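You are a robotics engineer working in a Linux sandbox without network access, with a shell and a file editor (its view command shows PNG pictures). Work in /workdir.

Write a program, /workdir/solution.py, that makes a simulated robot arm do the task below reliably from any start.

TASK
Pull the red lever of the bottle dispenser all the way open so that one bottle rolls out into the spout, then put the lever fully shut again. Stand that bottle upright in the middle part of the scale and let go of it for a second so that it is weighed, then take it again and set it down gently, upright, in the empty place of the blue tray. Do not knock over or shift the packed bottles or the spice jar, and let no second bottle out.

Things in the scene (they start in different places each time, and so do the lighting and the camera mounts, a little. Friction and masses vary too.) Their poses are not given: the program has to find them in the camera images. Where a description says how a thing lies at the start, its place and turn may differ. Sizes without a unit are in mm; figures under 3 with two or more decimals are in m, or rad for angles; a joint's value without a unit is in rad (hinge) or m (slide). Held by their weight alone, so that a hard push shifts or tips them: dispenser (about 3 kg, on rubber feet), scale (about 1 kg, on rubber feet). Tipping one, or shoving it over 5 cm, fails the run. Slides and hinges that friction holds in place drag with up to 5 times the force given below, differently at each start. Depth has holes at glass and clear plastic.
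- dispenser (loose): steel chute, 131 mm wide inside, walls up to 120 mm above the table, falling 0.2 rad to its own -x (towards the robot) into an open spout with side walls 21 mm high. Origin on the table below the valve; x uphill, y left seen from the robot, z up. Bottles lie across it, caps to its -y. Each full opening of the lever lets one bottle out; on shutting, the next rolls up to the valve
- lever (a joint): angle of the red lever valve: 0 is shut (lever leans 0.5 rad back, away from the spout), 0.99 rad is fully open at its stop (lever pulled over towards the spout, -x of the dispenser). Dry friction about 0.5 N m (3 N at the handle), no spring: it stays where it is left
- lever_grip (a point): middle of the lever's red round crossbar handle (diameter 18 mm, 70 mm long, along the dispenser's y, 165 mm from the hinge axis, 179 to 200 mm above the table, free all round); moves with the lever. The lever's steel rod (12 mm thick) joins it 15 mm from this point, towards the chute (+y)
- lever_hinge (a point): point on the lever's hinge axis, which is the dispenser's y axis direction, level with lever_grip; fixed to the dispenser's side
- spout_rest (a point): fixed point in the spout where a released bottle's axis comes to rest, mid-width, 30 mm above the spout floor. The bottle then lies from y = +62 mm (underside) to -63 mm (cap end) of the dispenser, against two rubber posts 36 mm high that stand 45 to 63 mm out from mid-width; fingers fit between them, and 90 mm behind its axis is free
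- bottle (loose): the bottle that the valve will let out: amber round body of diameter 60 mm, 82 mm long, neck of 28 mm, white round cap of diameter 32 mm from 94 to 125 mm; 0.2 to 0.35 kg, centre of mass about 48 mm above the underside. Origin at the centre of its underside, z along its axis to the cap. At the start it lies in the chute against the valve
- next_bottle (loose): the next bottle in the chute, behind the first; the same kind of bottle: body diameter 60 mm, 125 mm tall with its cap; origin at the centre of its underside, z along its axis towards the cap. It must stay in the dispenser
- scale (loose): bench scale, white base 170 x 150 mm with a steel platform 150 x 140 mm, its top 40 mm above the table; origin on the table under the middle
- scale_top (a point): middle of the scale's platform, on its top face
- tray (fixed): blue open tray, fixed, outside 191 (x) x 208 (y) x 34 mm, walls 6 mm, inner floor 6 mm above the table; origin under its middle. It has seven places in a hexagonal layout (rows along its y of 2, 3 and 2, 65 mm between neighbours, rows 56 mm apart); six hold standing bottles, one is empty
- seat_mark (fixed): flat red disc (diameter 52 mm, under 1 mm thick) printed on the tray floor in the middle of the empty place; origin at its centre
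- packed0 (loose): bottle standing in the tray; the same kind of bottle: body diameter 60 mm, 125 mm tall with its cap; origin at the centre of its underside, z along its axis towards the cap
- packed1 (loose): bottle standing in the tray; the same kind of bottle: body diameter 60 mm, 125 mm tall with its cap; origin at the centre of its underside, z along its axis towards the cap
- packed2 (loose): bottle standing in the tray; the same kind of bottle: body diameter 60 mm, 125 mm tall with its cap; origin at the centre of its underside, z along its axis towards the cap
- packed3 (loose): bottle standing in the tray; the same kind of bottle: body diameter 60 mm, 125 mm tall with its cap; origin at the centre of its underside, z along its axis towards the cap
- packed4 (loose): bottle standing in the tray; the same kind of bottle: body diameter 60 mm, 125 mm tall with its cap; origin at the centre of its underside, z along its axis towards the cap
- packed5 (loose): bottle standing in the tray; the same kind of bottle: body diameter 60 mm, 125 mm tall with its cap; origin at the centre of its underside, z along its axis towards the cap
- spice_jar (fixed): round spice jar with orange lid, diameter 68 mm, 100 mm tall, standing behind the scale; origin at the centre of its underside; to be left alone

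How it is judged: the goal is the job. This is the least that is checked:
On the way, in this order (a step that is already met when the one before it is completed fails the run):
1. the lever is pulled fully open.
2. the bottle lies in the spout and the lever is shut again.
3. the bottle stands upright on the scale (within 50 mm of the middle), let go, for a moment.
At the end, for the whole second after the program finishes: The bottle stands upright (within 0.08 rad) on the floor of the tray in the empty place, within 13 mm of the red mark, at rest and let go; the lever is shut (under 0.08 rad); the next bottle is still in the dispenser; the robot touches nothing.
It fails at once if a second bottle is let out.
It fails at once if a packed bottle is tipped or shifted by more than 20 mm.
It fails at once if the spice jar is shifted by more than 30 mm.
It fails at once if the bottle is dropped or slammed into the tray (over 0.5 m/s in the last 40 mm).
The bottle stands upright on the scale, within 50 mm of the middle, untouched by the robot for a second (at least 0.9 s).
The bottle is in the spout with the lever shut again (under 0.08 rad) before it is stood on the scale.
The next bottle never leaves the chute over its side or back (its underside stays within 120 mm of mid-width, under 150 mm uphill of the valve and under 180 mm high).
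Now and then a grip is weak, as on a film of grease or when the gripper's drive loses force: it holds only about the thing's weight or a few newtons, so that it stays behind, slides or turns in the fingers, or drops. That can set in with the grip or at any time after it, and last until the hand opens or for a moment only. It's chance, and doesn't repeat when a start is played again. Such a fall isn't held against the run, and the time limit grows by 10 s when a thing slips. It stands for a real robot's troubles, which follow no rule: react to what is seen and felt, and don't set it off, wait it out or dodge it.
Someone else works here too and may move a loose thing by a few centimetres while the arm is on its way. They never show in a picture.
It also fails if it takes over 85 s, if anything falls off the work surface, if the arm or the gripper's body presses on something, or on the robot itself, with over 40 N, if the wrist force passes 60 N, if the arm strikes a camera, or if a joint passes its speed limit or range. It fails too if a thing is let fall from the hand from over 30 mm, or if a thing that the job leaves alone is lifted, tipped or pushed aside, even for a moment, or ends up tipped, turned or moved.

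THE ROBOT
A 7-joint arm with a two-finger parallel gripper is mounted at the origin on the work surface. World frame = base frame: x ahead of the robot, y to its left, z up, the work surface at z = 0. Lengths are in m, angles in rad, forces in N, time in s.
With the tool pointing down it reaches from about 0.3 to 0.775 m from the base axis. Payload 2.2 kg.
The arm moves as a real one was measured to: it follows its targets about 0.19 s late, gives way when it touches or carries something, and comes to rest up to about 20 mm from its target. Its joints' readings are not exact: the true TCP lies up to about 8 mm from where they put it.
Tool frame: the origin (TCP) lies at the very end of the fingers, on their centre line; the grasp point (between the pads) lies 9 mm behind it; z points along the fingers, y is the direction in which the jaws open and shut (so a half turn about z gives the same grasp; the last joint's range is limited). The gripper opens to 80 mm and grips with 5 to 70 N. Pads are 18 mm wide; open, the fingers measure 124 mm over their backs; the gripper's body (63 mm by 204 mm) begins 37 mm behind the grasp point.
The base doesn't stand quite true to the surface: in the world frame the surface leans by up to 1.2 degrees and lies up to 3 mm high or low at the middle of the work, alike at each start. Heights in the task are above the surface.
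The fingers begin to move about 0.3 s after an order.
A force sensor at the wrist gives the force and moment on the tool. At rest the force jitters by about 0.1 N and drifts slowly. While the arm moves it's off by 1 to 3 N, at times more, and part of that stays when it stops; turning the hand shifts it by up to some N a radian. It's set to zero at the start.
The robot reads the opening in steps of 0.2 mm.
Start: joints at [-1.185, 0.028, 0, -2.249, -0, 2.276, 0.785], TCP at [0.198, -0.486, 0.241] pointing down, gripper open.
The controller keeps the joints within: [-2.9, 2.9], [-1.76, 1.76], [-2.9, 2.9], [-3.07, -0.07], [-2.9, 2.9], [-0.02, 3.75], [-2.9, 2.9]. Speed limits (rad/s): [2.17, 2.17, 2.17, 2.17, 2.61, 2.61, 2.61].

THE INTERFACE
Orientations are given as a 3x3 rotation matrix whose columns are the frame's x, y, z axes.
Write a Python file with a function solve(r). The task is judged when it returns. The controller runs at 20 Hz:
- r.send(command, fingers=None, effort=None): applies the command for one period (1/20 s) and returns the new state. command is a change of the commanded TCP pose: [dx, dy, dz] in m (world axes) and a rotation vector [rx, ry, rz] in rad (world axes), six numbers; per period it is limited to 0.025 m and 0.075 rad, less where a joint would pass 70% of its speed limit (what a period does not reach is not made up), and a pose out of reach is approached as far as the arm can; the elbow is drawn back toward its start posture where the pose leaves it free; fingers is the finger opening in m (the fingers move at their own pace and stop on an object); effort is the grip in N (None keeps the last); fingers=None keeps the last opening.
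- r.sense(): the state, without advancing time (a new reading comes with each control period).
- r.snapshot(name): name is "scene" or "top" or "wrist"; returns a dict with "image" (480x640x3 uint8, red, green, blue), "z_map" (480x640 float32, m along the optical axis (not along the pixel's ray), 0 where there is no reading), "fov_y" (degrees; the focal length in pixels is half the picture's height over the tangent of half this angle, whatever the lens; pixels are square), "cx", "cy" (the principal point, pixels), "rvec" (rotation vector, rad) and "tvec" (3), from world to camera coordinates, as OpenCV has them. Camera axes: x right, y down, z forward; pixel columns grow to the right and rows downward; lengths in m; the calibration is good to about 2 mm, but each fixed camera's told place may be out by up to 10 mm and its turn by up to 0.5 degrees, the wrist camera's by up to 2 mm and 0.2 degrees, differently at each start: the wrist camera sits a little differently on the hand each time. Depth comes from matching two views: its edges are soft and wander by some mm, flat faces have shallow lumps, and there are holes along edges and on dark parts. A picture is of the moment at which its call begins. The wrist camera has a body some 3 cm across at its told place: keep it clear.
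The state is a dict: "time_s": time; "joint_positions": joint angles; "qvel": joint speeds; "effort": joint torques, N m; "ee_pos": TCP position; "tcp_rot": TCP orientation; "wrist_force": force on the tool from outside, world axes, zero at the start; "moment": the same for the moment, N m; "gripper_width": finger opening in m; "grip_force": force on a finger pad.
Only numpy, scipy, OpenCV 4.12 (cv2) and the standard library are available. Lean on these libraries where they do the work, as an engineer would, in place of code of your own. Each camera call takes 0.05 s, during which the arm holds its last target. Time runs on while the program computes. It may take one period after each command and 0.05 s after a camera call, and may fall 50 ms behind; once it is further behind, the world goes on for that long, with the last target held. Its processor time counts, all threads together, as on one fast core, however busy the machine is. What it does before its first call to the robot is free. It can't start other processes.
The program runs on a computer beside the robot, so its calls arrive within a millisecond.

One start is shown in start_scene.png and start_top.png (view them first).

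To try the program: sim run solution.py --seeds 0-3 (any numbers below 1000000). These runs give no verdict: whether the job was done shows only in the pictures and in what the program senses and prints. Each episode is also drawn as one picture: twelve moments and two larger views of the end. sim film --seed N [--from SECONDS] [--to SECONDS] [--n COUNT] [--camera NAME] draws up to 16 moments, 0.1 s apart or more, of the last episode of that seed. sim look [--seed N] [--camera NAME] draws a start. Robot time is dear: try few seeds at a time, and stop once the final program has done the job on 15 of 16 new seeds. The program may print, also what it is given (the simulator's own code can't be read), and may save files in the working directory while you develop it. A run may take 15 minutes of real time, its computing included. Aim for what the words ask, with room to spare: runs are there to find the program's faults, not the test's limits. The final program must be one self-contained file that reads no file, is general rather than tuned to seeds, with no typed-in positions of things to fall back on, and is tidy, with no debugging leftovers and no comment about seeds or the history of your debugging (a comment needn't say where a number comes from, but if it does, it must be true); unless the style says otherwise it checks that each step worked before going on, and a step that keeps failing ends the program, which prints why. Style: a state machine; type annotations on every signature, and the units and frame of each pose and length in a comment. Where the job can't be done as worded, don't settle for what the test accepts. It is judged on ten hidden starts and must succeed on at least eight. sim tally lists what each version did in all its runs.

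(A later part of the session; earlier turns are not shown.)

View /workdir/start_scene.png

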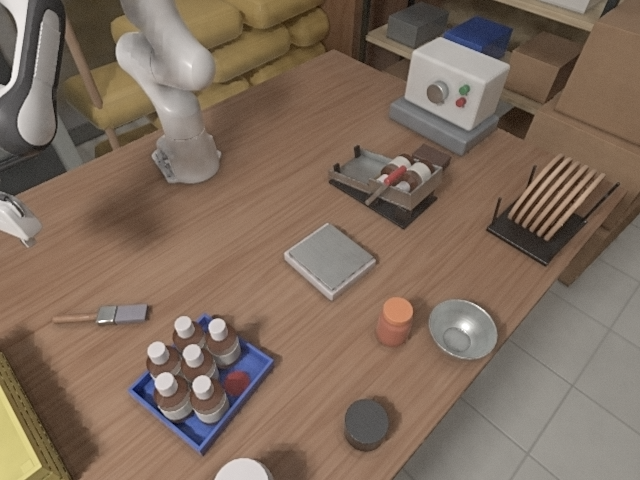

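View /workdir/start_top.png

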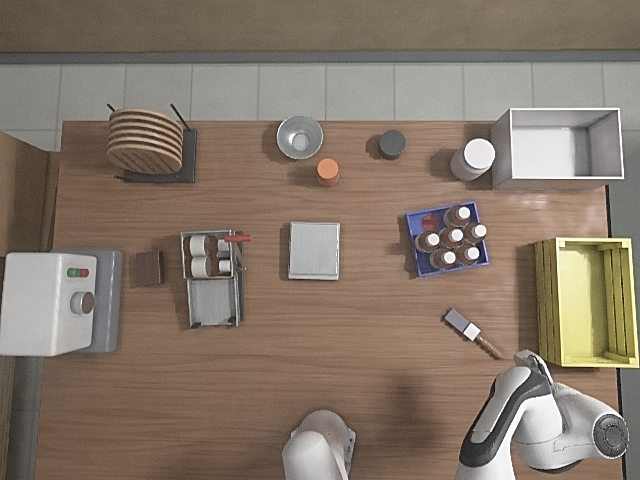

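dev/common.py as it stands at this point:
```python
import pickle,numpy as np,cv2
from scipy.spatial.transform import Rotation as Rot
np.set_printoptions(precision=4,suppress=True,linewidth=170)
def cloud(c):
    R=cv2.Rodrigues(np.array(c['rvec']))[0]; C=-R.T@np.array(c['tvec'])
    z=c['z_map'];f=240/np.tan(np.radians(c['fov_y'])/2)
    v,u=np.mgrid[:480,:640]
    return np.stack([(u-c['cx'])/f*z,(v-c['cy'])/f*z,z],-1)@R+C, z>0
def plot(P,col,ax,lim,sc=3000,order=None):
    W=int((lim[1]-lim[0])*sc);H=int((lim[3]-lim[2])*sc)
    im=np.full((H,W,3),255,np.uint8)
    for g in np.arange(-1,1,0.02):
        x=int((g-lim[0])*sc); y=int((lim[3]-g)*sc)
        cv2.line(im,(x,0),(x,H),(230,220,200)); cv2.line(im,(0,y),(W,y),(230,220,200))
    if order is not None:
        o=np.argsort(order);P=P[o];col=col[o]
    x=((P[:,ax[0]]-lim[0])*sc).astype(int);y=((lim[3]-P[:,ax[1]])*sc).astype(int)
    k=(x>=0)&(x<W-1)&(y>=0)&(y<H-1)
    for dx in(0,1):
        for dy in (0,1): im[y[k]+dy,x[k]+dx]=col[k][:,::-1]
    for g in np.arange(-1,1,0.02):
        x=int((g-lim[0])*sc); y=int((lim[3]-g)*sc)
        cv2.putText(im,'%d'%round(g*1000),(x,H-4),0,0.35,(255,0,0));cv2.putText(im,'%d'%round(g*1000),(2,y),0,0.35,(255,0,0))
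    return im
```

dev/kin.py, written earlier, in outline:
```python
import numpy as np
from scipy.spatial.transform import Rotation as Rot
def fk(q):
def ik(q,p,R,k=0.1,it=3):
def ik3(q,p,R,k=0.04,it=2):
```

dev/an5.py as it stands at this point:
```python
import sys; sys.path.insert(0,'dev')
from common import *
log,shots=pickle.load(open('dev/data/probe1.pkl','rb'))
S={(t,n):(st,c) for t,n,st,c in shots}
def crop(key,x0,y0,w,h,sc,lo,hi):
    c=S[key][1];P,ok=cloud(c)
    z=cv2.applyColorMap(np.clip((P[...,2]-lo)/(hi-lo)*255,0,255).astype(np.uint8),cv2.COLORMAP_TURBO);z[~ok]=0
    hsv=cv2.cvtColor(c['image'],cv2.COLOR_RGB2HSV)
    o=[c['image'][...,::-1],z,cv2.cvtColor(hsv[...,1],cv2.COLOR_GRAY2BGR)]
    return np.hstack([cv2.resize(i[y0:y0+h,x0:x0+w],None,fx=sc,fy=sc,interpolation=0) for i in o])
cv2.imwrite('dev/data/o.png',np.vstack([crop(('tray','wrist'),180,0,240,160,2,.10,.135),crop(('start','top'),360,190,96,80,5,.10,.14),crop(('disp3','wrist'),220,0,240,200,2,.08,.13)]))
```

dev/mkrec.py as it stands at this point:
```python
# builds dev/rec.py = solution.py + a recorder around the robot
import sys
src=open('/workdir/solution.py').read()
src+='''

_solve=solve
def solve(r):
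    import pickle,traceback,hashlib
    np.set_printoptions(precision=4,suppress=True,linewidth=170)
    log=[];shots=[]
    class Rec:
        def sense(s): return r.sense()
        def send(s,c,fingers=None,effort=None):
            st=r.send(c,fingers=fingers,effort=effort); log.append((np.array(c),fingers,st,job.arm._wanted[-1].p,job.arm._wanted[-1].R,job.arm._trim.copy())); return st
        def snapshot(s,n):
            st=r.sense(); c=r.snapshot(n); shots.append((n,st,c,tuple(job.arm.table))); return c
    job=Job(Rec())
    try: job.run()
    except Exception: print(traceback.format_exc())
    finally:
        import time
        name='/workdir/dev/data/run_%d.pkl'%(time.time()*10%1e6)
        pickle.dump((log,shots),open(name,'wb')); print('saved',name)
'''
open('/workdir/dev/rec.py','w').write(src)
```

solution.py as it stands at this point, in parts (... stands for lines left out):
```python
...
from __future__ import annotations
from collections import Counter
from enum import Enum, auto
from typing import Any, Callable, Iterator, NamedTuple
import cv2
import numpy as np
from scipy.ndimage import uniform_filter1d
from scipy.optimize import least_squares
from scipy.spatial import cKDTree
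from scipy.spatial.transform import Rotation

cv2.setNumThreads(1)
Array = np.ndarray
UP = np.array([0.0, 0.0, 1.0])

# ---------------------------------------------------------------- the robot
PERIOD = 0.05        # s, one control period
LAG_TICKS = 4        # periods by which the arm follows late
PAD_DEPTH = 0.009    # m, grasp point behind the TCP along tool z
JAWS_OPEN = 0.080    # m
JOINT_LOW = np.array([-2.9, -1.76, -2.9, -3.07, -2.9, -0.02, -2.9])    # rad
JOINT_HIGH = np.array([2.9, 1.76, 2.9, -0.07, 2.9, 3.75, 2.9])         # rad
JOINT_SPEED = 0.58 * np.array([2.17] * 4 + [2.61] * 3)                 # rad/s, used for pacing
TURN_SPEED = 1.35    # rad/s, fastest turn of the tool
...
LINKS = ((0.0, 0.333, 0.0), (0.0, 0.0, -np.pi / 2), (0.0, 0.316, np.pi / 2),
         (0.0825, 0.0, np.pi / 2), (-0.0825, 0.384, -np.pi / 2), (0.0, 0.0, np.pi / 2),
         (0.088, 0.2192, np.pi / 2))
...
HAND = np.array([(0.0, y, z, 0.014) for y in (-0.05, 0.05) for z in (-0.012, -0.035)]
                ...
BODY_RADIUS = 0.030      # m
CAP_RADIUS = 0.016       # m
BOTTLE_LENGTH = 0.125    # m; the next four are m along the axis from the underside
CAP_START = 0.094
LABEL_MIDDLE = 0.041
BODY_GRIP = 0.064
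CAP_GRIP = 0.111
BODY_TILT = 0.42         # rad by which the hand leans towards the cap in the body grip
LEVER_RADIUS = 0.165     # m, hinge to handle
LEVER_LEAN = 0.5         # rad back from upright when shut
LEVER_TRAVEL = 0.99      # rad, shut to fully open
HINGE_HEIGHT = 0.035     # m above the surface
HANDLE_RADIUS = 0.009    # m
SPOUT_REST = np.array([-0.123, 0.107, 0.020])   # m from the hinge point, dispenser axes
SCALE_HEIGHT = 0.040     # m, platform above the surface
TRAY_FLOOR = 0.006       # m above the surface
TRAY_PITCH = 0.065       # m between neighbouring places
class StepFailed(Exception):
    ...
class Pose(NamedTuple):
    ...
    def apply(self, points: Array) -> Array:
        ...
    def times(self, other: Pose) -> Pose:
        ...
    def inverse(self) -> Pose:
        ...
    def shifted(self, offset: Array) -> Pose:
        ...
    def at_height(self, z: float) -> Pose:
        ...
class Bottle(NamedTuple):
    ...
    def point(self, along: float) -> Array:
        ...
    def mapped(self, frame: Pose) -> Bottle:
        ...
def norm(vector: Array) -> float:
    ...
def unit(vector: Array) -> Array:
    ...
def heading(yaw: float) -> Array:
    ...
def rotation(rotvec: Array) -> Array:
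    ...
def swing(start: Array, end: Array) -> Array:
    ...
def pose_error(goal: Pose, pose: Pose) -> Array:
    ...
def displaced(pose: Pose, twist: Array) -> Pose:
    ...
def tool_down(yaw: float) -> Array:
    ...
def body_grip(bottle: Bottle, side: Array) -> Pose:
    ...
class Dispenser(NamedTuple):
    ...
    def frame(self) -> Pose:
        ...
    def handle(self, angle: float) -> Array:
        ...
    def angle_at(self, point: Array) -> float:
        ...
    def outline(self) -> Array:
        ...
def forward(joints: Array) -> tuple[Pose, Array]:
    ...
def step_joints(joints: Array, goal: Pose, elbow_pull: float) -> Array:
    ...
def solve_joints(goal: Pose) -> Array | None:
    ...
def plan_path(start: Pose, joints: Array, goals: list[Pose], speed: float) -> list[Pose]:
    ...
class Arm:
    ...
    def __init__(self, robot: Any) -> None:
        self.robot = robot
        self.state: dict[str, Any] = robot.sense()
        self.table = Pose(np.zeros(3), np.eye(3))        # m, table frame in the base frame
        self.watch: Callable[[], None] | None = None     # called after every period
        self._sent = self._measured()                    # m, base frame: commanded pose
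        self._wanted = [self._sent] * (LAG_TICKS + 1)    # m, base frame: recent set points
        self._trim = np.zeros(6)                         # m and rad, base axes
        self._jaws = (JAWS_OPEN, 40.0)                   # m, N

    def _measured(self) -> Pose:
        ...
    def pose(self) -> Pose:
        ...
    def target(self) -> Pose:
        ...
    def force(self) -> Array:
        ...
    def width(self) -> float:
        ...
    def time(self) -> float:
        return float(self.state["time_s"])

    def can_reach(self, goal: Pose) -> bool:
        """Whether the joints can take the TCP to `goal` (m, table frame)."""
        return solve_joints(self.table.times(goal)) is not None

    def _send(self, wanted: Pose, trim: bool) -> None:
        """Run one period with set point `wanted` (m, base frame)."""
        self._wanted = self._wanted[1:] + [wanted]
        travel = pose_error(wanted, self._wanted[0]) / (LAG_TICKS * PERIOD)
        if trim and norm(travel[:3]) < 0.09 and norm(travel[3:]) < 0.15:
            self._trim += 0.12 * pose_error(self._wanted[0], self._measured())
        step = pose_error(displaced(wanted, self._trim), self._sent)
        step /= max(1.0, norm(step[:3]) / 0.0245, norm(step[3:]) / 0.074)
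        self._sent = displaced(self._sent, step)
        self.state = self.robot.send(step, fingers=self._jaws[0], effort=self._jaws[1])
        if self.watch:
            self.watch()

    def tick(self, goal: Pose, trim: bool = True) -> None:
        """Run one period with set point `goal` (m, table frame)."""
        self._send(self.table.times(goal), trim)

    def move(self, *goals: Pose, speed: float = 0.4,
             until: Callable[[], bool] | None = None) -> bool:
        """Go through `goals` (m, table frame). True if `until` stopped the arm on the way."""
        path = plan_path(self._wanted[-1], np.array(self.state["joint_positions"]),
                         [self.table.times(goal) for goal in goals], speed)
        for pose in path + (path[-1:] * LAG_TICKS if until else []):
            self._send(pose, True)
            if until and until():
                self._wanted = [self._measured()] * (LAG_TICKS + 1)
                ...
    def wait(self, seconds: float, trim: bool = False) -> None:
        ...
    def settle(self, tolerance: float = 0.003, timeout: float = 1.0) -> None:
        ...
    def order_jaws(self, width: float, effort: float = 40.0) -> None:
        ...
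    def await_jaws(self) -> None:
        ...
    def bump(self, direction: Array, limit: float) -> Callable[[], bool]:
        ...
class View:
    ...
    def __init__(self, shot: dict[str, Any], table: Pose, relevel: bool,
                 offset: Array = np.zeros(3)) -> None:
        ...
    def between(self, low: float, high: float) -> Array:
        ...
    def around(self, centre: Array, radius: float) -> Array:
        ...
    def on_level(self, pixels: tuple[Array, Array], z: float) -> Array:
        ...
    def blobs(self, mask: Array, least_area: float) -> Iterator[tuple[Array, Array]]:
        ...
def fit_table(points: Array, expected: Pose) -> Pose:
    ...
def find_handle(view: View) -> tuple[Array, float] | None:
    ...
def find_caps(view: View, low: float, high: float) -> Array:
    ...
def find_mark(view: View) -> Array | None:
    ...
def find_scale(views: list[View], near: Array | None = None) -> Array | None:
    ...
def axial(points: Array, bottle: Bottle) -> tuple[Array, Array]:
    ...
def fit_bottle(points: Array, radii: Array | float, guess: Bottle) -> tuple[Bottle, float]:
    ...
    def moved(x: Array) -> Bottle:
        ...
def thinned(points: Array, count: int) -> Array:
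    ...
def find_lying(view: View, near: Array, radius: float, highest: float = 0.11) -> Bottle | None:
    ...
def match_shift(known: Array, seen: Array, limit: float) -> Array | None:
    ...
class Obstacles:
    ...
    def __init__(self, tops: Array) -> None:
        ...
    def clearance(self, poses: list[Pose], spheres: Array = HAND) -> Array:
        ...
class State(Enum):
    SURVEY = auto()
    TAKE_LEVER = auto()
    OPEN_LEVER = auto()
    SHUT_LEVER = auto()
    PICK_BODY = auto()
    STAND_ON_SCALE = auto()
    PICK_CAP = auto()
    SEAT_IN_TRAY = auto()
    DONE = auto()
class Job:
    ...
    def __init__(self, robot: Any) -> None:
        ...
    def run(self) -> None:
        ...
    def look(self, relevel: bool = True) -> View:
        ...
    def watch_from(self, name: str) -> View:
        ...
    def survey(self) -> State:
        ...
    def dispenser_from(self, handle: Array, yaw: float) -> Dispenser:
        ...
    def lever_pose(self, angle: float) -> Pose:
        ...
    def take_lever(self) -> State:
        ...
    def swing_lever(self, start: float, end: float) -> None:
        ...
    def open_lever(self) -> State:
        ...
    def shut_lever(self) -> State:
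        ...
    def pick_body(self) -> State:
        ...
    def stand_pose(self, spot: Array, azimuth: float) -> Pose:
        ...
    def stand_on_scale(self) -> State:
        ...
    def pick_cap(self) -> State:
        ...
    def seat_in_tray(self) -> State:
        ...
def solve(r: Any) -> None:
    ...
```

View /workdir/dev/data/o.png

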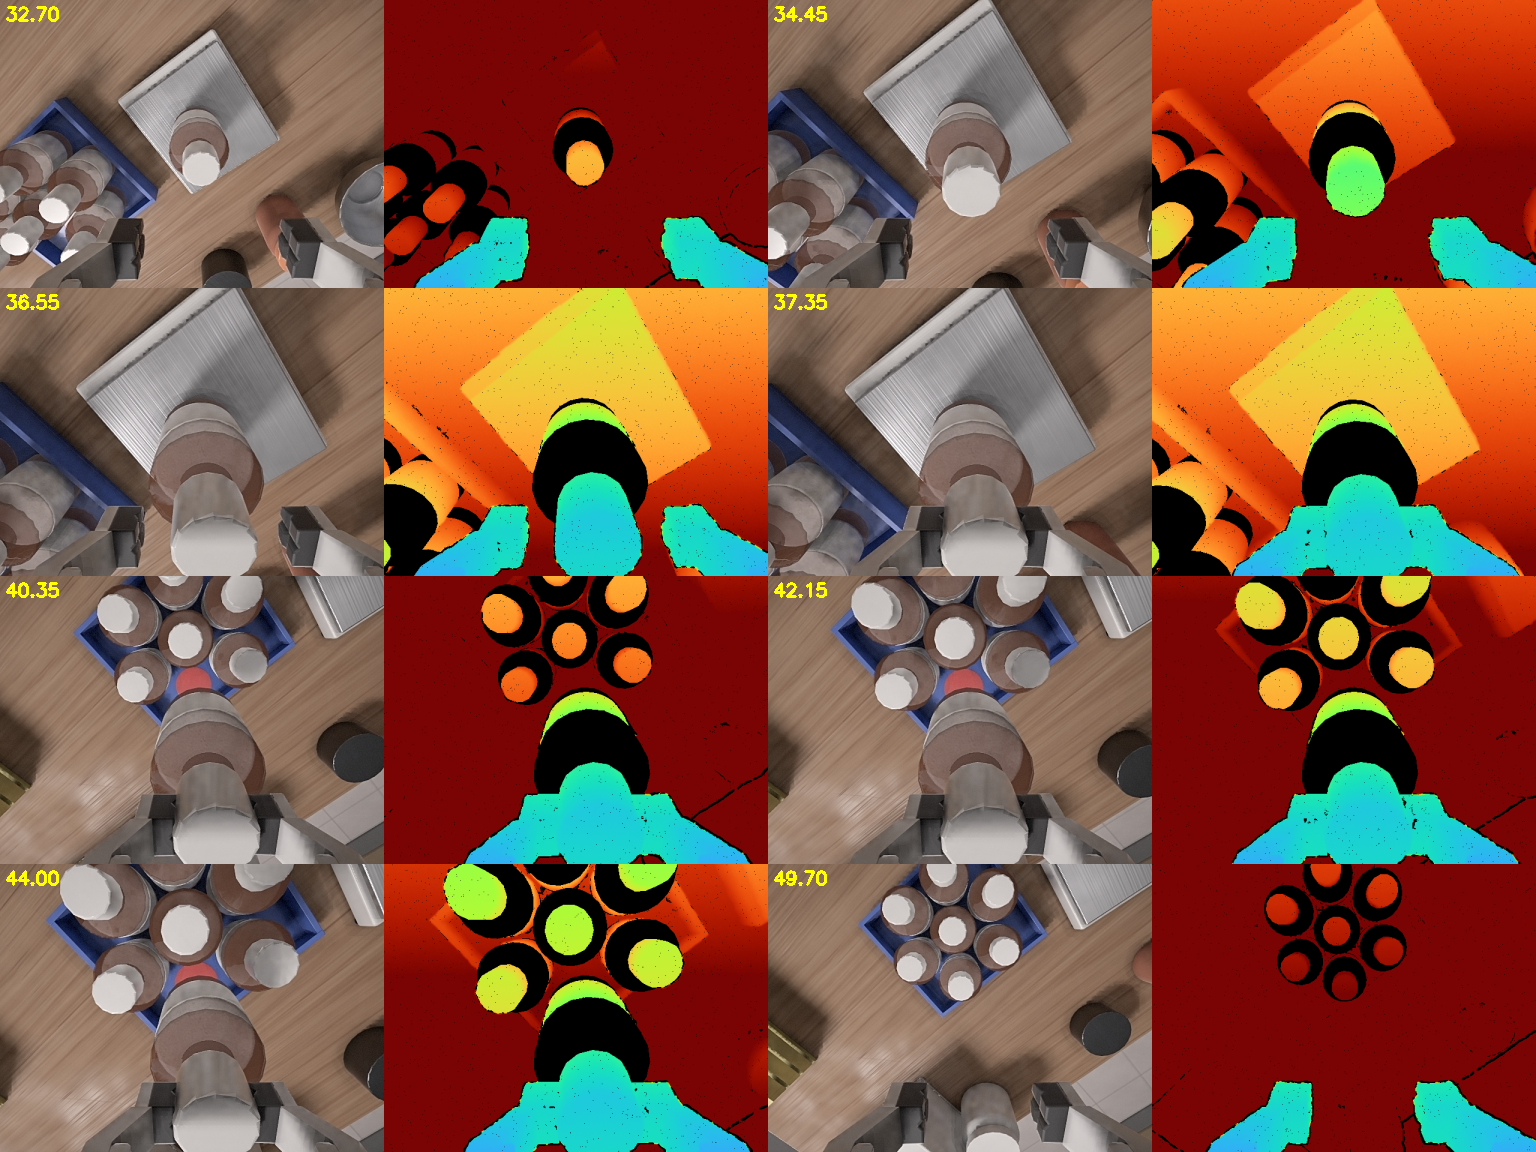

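```bash
cd /workdir; cat > dev/ident.py <<'EOF'
import sys; sys.path[:0]=['dev','.']
from common import *; import solution as s
from kin import Q0
from scipy.optimize import least_squares
log,shots=pickle.load(open(sys.argv[1],'rb'))
st0=shots[0][1]; cmd=s.Pose(np.array(st0['ee_pos']),np.array(st0['tcp_rot']))
T=[];Q=[];V=[];C=[];F=[];W=[]
for c,f,st,p,R,tr in log:
    cmd=s.displaced(cmd,c); T.append(st['time_s']);Q.append(st['joint_positions']);V.append(st['qvel']);C.append(cmd);F.append(st['wrist_force']);W.append(st['gripper_width'])
T,Q,V,F,W=map(np.array,(T,Q,V,F,W))
# nullspace law
A=[];b=[]
for i in range(5,len(T)):
    J=s.forward(Q[i-4])[1]; n=np.linalg.svd(J)[2][-1]
    A.append(n*(Q0-Q[i-4]));b.append(n@V[i])
A=np.array(A);b=np.array(b); w=np.linalg.lstsq(A,b,rcond=None)[0]; print('null',w,np.std(b),np.std(b-A@w))
# joint model
Acc=np.gradient(V,T,axis=0)
rows=[];y=[]
sg=np.zeros(7)
for i in range(2,len(T)-2):
    if 7<T[i]<15.2 or 28<T[i]<29.2 or 47<T[i]<47.6: continue
    P,J=s.forward(Q[i]); 
    if np.linalg.norm(V[i])<0.08 or np.linalg.norm(V[i])>1.0: continue
    e=s.pose_error(C[i],P); wt=np.r_[1,1,1,.3,.3,.3]
    hold=(W[i]<0.0598 and (22<T[i]<28.5 or 37<T[i]<47))
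    rows.append(wt[:,None]*np.hstack([J*V[i],J*np.tanh(V[i]/0.01),J*Acc[i],J*(J[2]*hold*2.6),J]));y.append(e*wt)
A=np.vstack(rows);y=np.concatenate(y); x=np.linalg.solve(A.T@A+1e-4*np.eye(A.shape[1]),A.T@y)
print(x.reshape(-1,7)); print(y.std(),(y-A@x).std())
EOF
python3 dev/ident.py dev/data/run_143077.pkl
```

```text
null [-0.0175  0.3615  0.7034 -9.3023  0.323   0.1008 -0.0133] 0.07637235814045656 0.042196319516394805
[[ 0.1561  0.1794  0.1801  0.189   0.1858  0.2175  0.1914]
 [ 0.0041  0.0063  0.0015  0.0055  0.0117  0.0111  0.0211]
 [ 0.0172  0.0209  0.0132  0.0201  0.0097  0.0181  0.0121]
 [ 0.      0.0036 -0.0022  0.0014  0.1688  0.0431  0.    ]
 [ 0.0085 -0.0078 -0.0088 -0.0035  0.0015  0.0021  0.0048]]
0.01661091910249051 0.0034799461109445776
```

```bash
cd /workdir; cat > dev/ident2.py <<'EOF'
import sys; sys.path[:0]=['dev','.']
from common import *; import solution as s
from scipy.optimize import least_squares
log,shots=pickle.load(open(sys.argv[1],'rb'))
st0=shots[0][1]; cmd=s.Pose(np.array(st0['ee_pos']),np.array(st0['tcp_rot']))
T=[];Q=[];V=[];C=[];E=[]
for c,f,st,p,R,tr in log:
    cmd=s.displaced(cmd,c); T.append(st['time_s']);Q.append(st['joint_positions']);V.append(st['qvel']);C.append(cmd);E.append(st['effort'])
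T,Q,V,E=map(np.array,(T,Q,V,E))
QC=[]
for i in range(len(T)):
    q=np.array([np.interp(T[i]+0.17,T,Q[:,j]) for j in range(7)])
    for _ in range(4): q=s.step_joints(q,C[i],0)
    QC.append(q)
QC=np.array(QC)
ok=~(((T>7)&(T<15.2))|((T>28)&(T<29.2))|((T>47)&(T<47.6)))
ims=[]
for j in range(7):
    im=np.full((400,400,3),255,np.uint8); cv2.line(im,(200,0),(200,400),(200,200,200));cv2.line(im,(0,200),(400,200),(200,200,200))
    for g in np.arange(-.04,.041,.01): cv2.line(im,(0,int(200-g*4000)),(400,int(200-g*4000)),(230,230,230))
    e=np.interp(T-0.06,T,QC[:,j])-Q[:,j]
    for t,v,x in zip(T[ok],V[ok,j],e[ok]): cv2.circle(im,(int(200+v*800),int(200-x*4000)),1,(int(t*5),0,255-int(t*5)),-1)
    cv2.putText(im,'q%d'%(j+1),(5,20),0,.6,0);ims.append(im)
    A=np.c_[V[:,j],np.tanh(V[:,j]/.01),np.gradient(V[:,j],T),np.ones(len(T))]; k=ok&(np.abs(V[:,j])>.015)&(np.abs(V[:,j])<.6)
    w=np.linalg.lstsq(A[k],(QC-Q)[k,j],rcond=None)[0]; print(j+1,w,((QC-Q)[k,j]-A[k]@w).std())
ims.append(ims[0]*0)
cv2.imwrite('dev/data/o.png',np.vstack([np.hstack(ims[:4]),np.hstack(ims[4:])]))
EOF
python3 dev/ident2.py dev/data/run_143077.pkl
```

View /workdir/dev/data/o.png

```text
1 [ 0.1654  0.0043  0.015  -0.0012] 0.004986319134376977
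2 [ 0.2196  0.0146  0.0295 -0.0105] 0.014439260280279843
3 [0.1508 0.0036 0.0145 0.0023] 0.003119824950899317
4 [ 0.2311  0.0201  0.0235 -0.0051] 0.014545700621016292
5 [ 0.1918  0.0139  0.0101 -0.0027] 0.007970603439218493
6 [0.168  0.0289 0.0149 0.0025] 0.010450552641608045
7 [0.1883 0.0217 0.013  0.004 ] 0.007866645552106005
```

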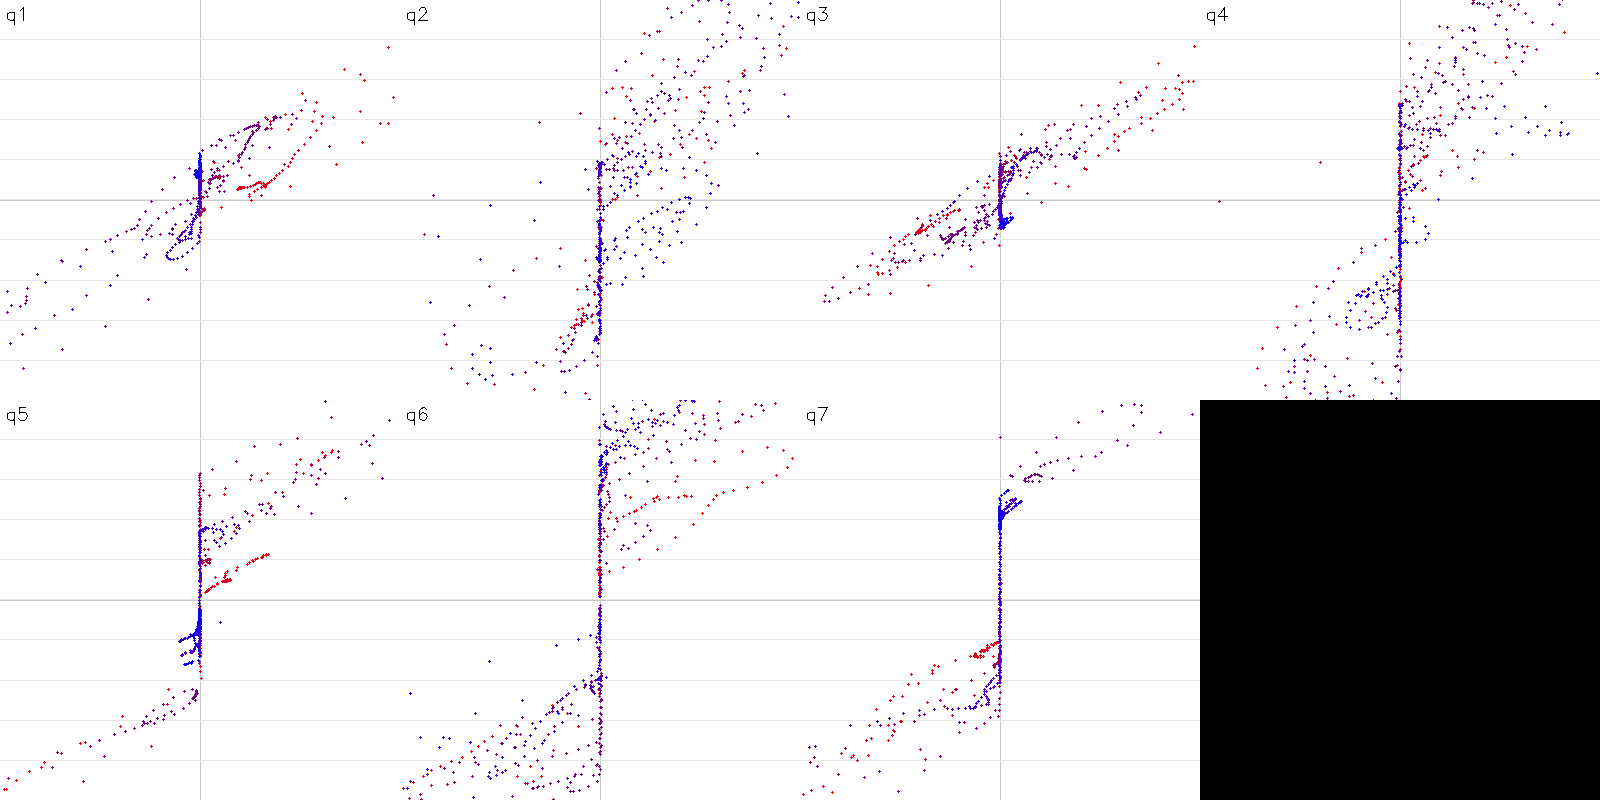

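```bash
cd /workdir; cat >> dev/ident2.py <<'EOF'
ims=[]
for j in (0,1,3,4,5):
    im=np.full((260,1800,3),255,np.uint8)
    for g in np.arange(-.05,.051,.01): cv2.line(im,(0,int(130-g*2500)),(1800,int(130-g*2500)),(230,230,230) if abs(g)>1e-6 else (100,100,100))
    for t in range(0,52,2): cv2.putText(im,str(t),(t*35,255),0,.4,0)
    e=QC[:,j]-Q[:,j]-0.185*V[:,j]-0.016*np.gradient(V[:,j],T)
    cv2.polylines(im,[np.c_[T*35,130-e*2500].astype(np.int32)],False,(0,0,255)); cv2.polylines(im,[np.c_[T*35,130-np.tanh(V[:,j]/.05)*60].astype(np.int32)],False,(255,0,0))
    cv2.putText(im,'q%d'%(j+1),(5,20),0,.6,0);ims.append(im)
cv2.imwrite('dev/data/o.png',np.vstack(ims))
EOF
python3 dev/ident2.py dev/data/run_143077.pkl >/dev/null
```

View /workdir/dev/data/o.png

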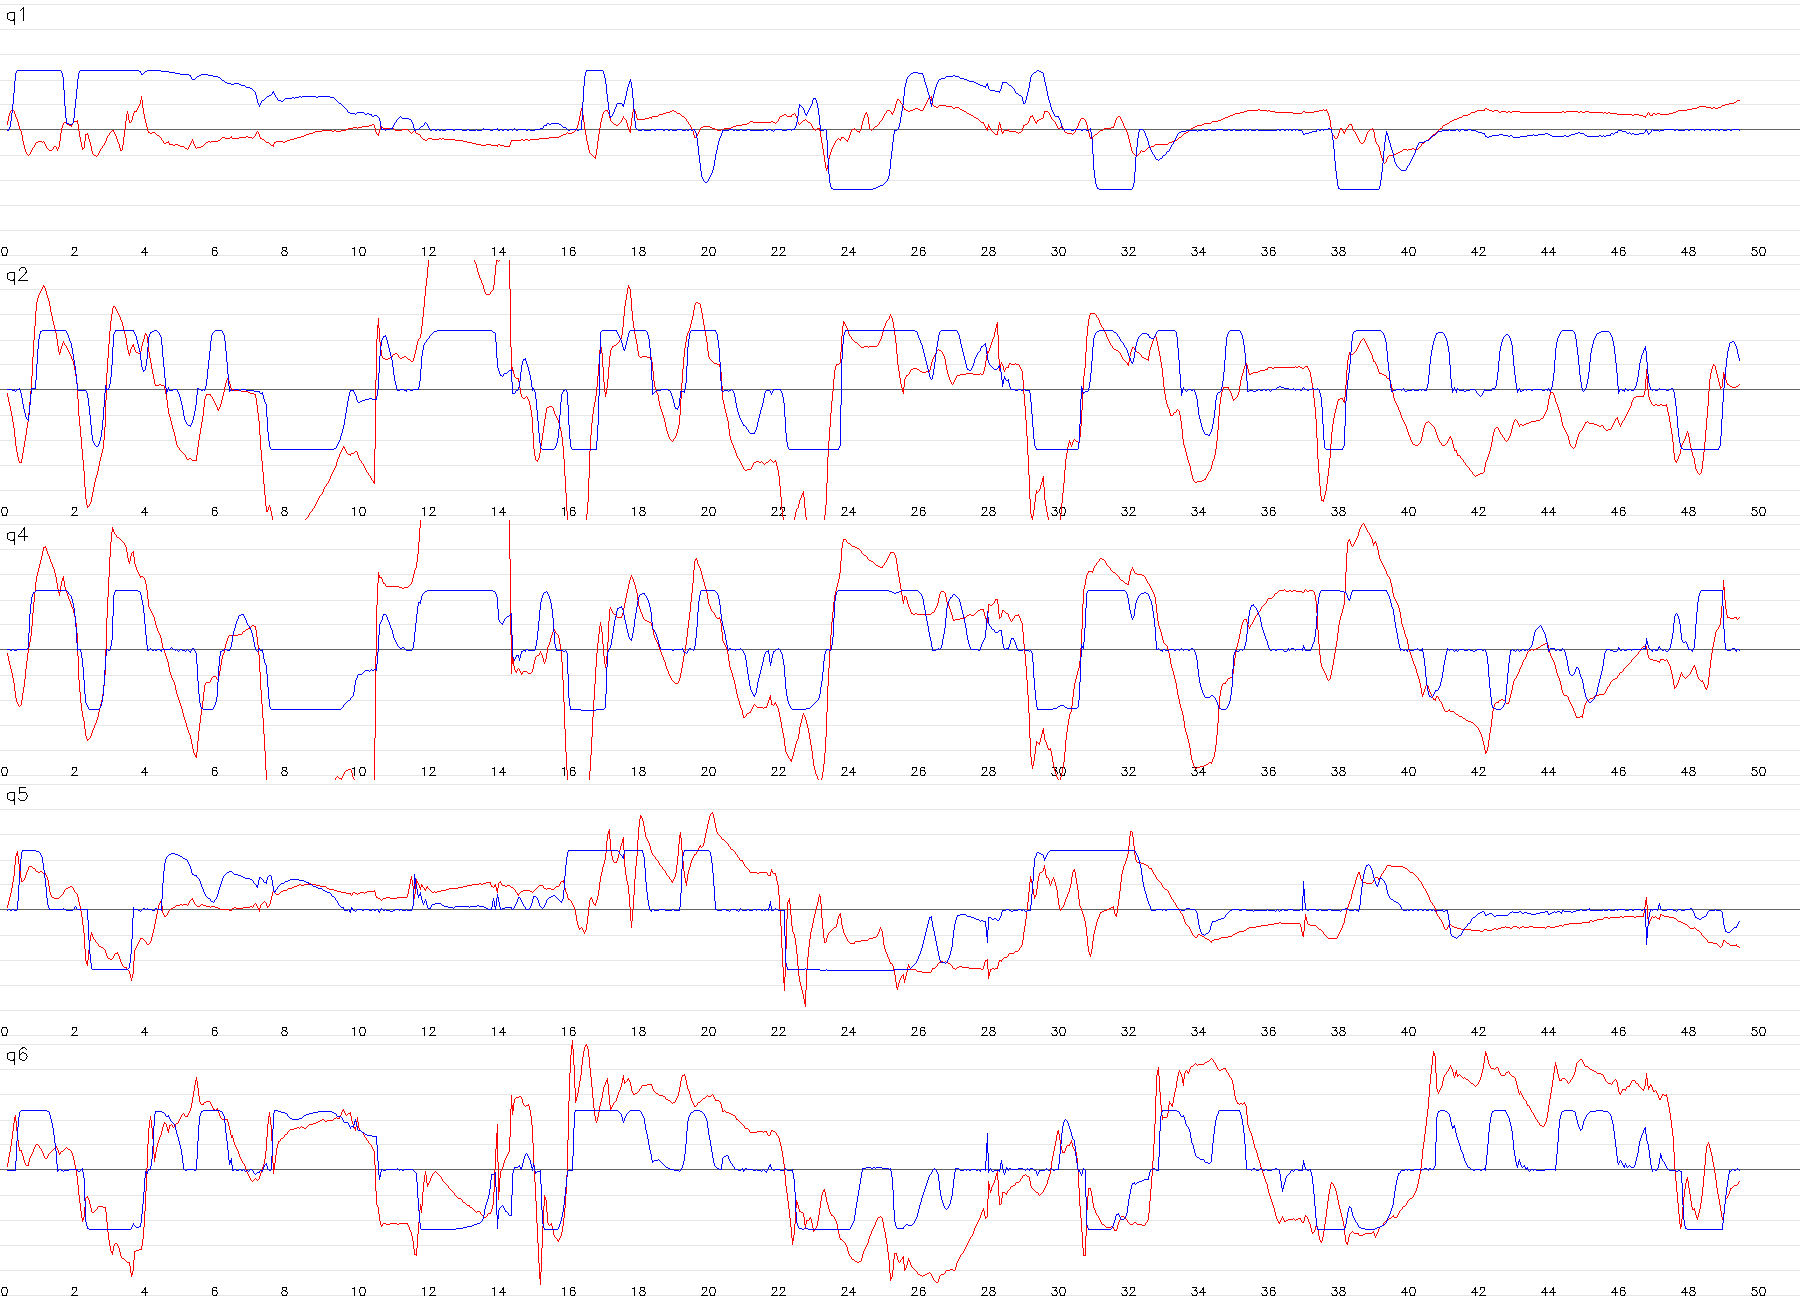

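```bash
cd /workdir; cat > dev/ident3.py <<'EOF'
exec(open('dev/ident2.py').read().split('ims=[]')[0])
Fw=np.array([l[2]['wrist_force'] for l in log])
JT=np.array([s.forward(q)[1] for q in Q]); Z=np.array([s.forward(q)[0].R[:,2] for q in Q])
hold=((T>22.4)&(T<28.2))|((T>37.6)&(T<47))
Acc=np.gradient(V,T,axis=0)
def torque(x):
    Kq=np.exp(x[:7]);kt,kr=750,np.exp(x[7]);back=x[8];lag=x[9:16]
    J=JT.copy(); J[:,:3]+=np.cross(JT[:,3:].transpose(0,2,1),-back*Z[:,None]).transpose(0,2,1)
    K=np.einsum('nij,i,nik->njk',J,np.r_[[kt]*3,[kr]*3],J)+np.diag(Kq)
    e=QC-Q-x[16]*V-x[17]*Acc
    return np.einsum('njk,nk->nj',K,e)-lag*V-JT[:,2]*2.6*hold[:,None],K
def res(x):
    tq,K=torque(x); r=(tq-x[18:25]*np.sign(V))/np.sqrt(np.einsum('njj->nj',K))
    k=ok[:,None]&(np.abs(V)>.02)&(np.abs(V).max(1)<.7)[:,None]
    return np.r_[r[k],0.3*(x[:7]-x0[:7]),0.3*(x[7]-x0[7])]
x0=np.r_[np.log([40,30,50,25,35,25,10,15]),.112,np.zeros(7),.15,.01,np.ones(7)*.5]
f=least_squares(res,x0,loss='soft_l1',f_scale=.02);x=f.x
print('Kq',np.exp(x[:8]),'back',x[8],'D',x[9:16],x[16:18],'f',x[18:],f.fun.std())
tq,K=torque(x)
ims=[]
for j in range(7):
    im=np.full((200,1800,3),255,np.uint8)
    for g in np.arange(-2,2.1,.5): cv2.line(im,(0,int(100-g*45)),(1800,int(100-g*45)),(230,230,230) if abs(g)>1e-6 else (100,100,100))
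    cv2.polylines(im,[np.c_[T*35,100-tq[:,j]*45].astype(np.int32)],False,(0,0,255)); cv2.polylines(im,[np.c_[T*35,100-np.tanh(V[:,j]/.02)*45*x[18+j]].astype(np.int32)],False,(255,0,0))
    cv2.putText(im,'q%d'%(j+1),(5,20),0,.6,0);ims.append(im)
cv2.imwrite('dev/data/o.png',np.vstack(ims))
EOF
python3 dev/ident3.py dev/data/run_143077.pkl
```

View /workdir/dev/data/o.png

```text
Kq [25.2151  1.4453 42.0774 46.1496  5.7173 23.1832  0.6168  0.4344] back 0.139831683316202 D [-1.0417  2.012  -0.1892  5.8718  0.0381 -1.7608  0.0163] [0.1721 0.0189] f [ 0.383   0.2876 -0.0851  1.3991  0.0458  0.8329  0.0172] 0.09010166471713263
```

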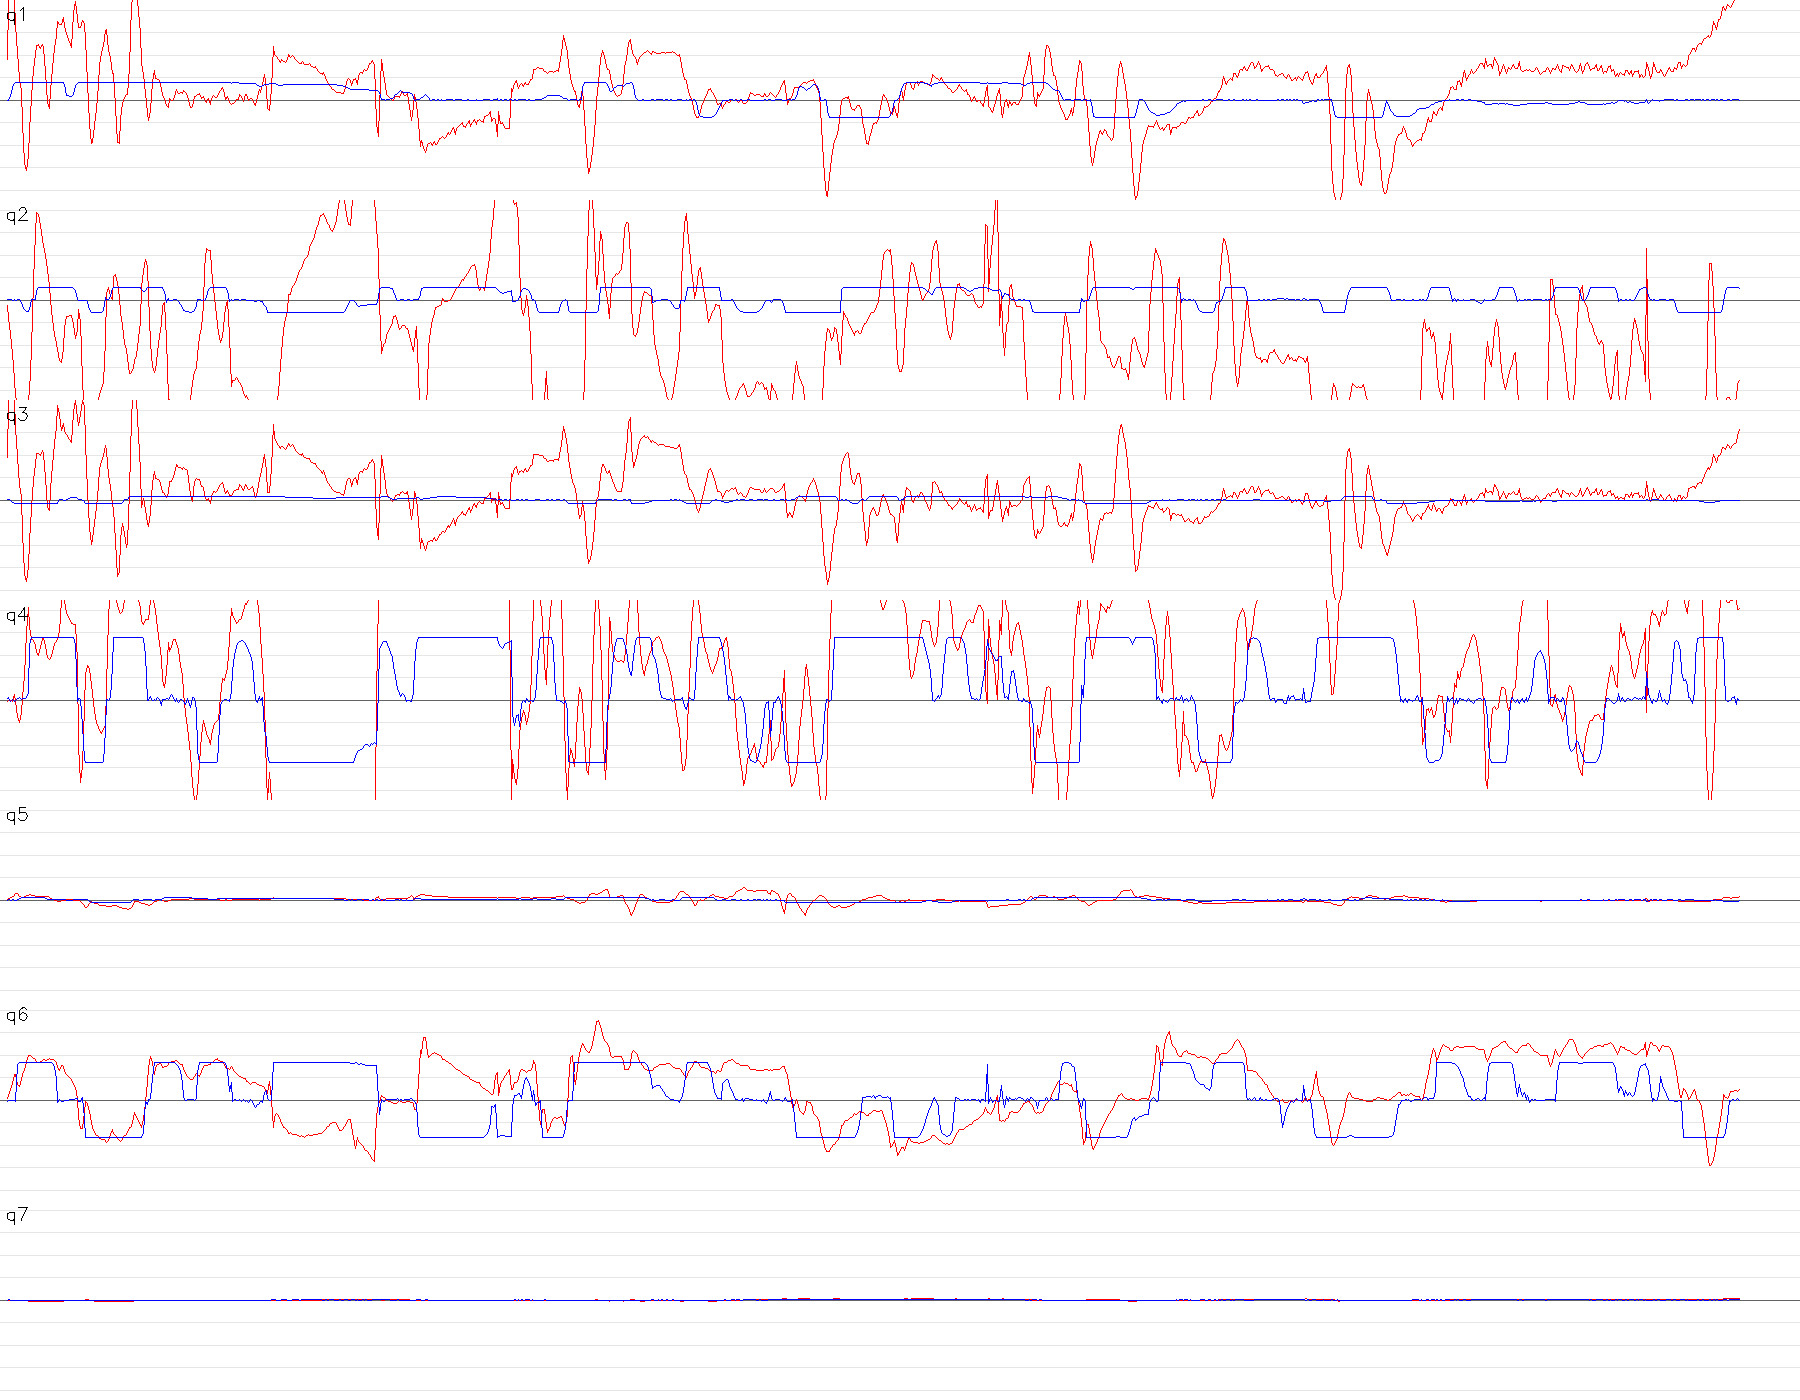

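```bash
cd /workdir; python3 - <<'EOF'
s=open('solution.py').read()
a=s.index("    def _send(self"); b=s.index("    def tick(self")
s=s[:a]+'''    def _send(self, wanted: Pose, trim: bool) -> None:
        """Run one period with set point `wanted` (m, base frame)."""
        self._wanted = self._wanted[1:] + [wanted]
        due = displaced(self._wanted[0], 0.4 * pose_error(self._wanted[1], self._wanted[0]))
        error = pose_error(due, self._measured())
        push = np.zeros(6)
        if trim:
            travel = pose_error(wanted, due) / (LAG_TICKS * PERIOD)
            if norm(travel[:3]) < 0.13 and norm(travel[3:]) < 0.15:
                self._trim += GAIN_I * PERIOD * error
            push = GAIN_P * error + GAIN_D * (error - self._error) / PERIOD
            push /= max(1.0, norm(push[:3]) / 0.012, norm(push[3:]) / 0.04)
        self._error = error
        step = pose_error(displaced(wanted, self._trim + push), self._sent)
        step /= max(1.0, norm(step[:3]) / 0.0245, norm(step[3:]) / 0.074)
        self._sent = displaced(self._sent, step)
        self.state = self.robot.send(step, fingers=self._jaws[0], effort=self._jaws[1])
        if self.watch:
            self.watch()

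'''+s[b:]
s=s.replace("LAG_TICKS = 4 ","GAIN_P, GAIN_I, GAIN_D = 1.0, 3.0, 0.1\nLAG_TICKS = 5 ")
s=s.replace("        self._jaws = (JAWS_OPEN, 40.0) ","        self._error = np.zeros(6)\n        self._jaws = (JAWS_OPEN, 40.0) ")
open('solution.py','w').write(s)
open('dev/probe2.py','w').write(s+'''
def solve(r):
    global GAIN_P,GAIN_I,GAIN_D
    np.set_printoptions(precision=1,suppress=True,linewidth=170,sign=' ',floatmode='fixed')
    arm=Arm(r); R=tool_down(0.5); P=Pose(np.array([.55,-.2,.36]),R)
    arm.move(P); arm.settle()
    for GAIN_P,GAIN_I,GAIN_D in ((1,3,.1),(2,5,.2),(3,7,.3),(2,8,.12)):
        print('gains',GAIN_P,GAIN_I,GAIN_D); E=[]
        arm.watch=lambda:E.append(np.r_[arm._error[:3]*1e3,norm(arm._error[3:])*1e3])
        for name,g,v in (('fast',P.shifted([0.02,-.1,-.04]),.3),('down',P.shifted([0.02,-.1,-.13]),.08),('nudge',P.shifted([0.016,-.097,-.13]),.08),('back',P,.4)):
            E.clear(); arm.move(g,speed=v); n=len(E); arm.wait(.8,True); A=np.array(E)
            print(' ',name,'peak',np.abs(A[:n]).max(0),'after .3',A[n+5],'.5',A[n+9],'.8',A[-1])
''')
EOF
sim run dev/probe2.py --seeds 1
```

```text
seed 1: ran (29.65 s)
  peaks (forces smoothed over 0.04 s; joint_speed as a share of its limit): {'wrist_N': 3.17, 'joint_speed': 0.32}
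  printed:
    gains 1 3 0.1
      fast peak [  6.8   6.7   5.2  14.2] after .3 [-1.5  0.3 -1.6  3.9] .5 [-1.5  0.6 -1.3  3.4] .8 [-0.8  2.0 -1.0  3.2]
      down peak [ 2.0  2.6  3.2  8.0] after .3 [-0.5 -2.3  2.0  5.6] .5 [ 0.6  2.0  1.7  4.0] .8 [-1.2 -1.4  1.7  3.1]
      nudge peak [ 1.3  1.7  1.8  3.3] after .3 [-1.3  1.5  0.5  1.5] .5 [-0.6 -0.1 -0.4  0.9] .8 [ 0.1  1.0 -0.2  2.5]
      back peak [  8.7   6.6   6.5  28.3] after .3 [  1.3   0.6   0.9  13.4] .5 [ 1.0 -0.7  1.2  8.8] .8 [ 1.6 -0.4  1.3  6.0]
    gains 2 5 0.2
      fast peak [  5.4   5.8   3.1  23.6] after .3 [-2.5  2.4 -3.3  7.9] .5 [-1.1  0.1  0.6  4.4] .8 [-0.6  2.0 -1.8  4.0]
      down peak [  4.7   5.1   4.5  20.5] after .3 [ 0.3  2.0  4.8  6.8] .5 [-0.8 -1.5  0.3  3.4] .8 [ 2.0  3.3  0.4  5.6]
      nudge peak [ 2.6  5.3  0.4  9.4] after .3 [-4.3 -2.9  0.9  8.9] .5 [ 2.1  2.0 -1.3  3.9] .8 [-2.0 -5.7 -1.2 10.9]
      back peak [ 10.5   7.8   7.6  19.5] after .3 [ 3.4  4.6  3.2  5.8] .5 [ 0.6 -2.0  2.5  8.4] .8 [ 1.0  1.1  1.6  4.6]
    gains 3 7 0.3
      fast peak [ 10.1  12.2   5.3  16.8] after .3 [-6.9 -3.1 -1.2  9.6] .5 [-3.0  3.3 -1.0  7.9] .8 [-3.2 -0.8 -2.6  9.9]
      down peak [  5.1   5.9   7.4  13.8] after .3 [ 1.0  0.6  4.9  2.2] .5 [-3.6 -1.0  0.1 12.9] .8 [-0.4 -2.2  0.5  4.7]
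      nudge peak [ 3.7  5.6  1.5  9.5] after .3 [-2.9 -3.1 -1.9  6.0] .5 [  5.0   4.1   0.8  12.2] .8 [-0.3 -1.8 -0.3  2.7]
      back peak [ 12.0   8.7   8.2  17.5] after .3 [  2.8   3.1   4.8  11.1] .5 [ 0.5 -1.8  2.9  5.6] .8 [-0.0 -1.7  1.2  3.1]
    gains 2 8 0.12
      fast peak [ 10.1  14.4   5.1  18.7] after .3 [-9.6 -4.4  0.4 10.3] .5 [-5.6  2.9 -3.3 12.0] .8 [-0.5 -2.4  2.7 10.2]
      down peak [  6.3   4.6   7.6  21.2] after .3 [-2.2 -3.0  1.6  8.6] .5 [ 2.9  7.8 -3.1 11.8] .8 [-3.1 -6.5 -0.0 11.7]
      nudge peak [  4.3   7.5   0.0  12.6] after .3 [-2.5 -3.0  3.6  8.8] .5 [ 3.6  8.0 -3.1 15.8] .8 [ 1.8 -8.8  2.8 15.3]
      back peak [ 13.0   9.0  11.5  19.7] after .3 [  5.6   3.0   7.8  15.8] .5 [ 1.7  2.8  2.6  5.9] .8 [-0.5  0.4 -1.2  4.0]
seed 1 drawn, picture: /workdir/pics/film_3_1.png
1 run
```

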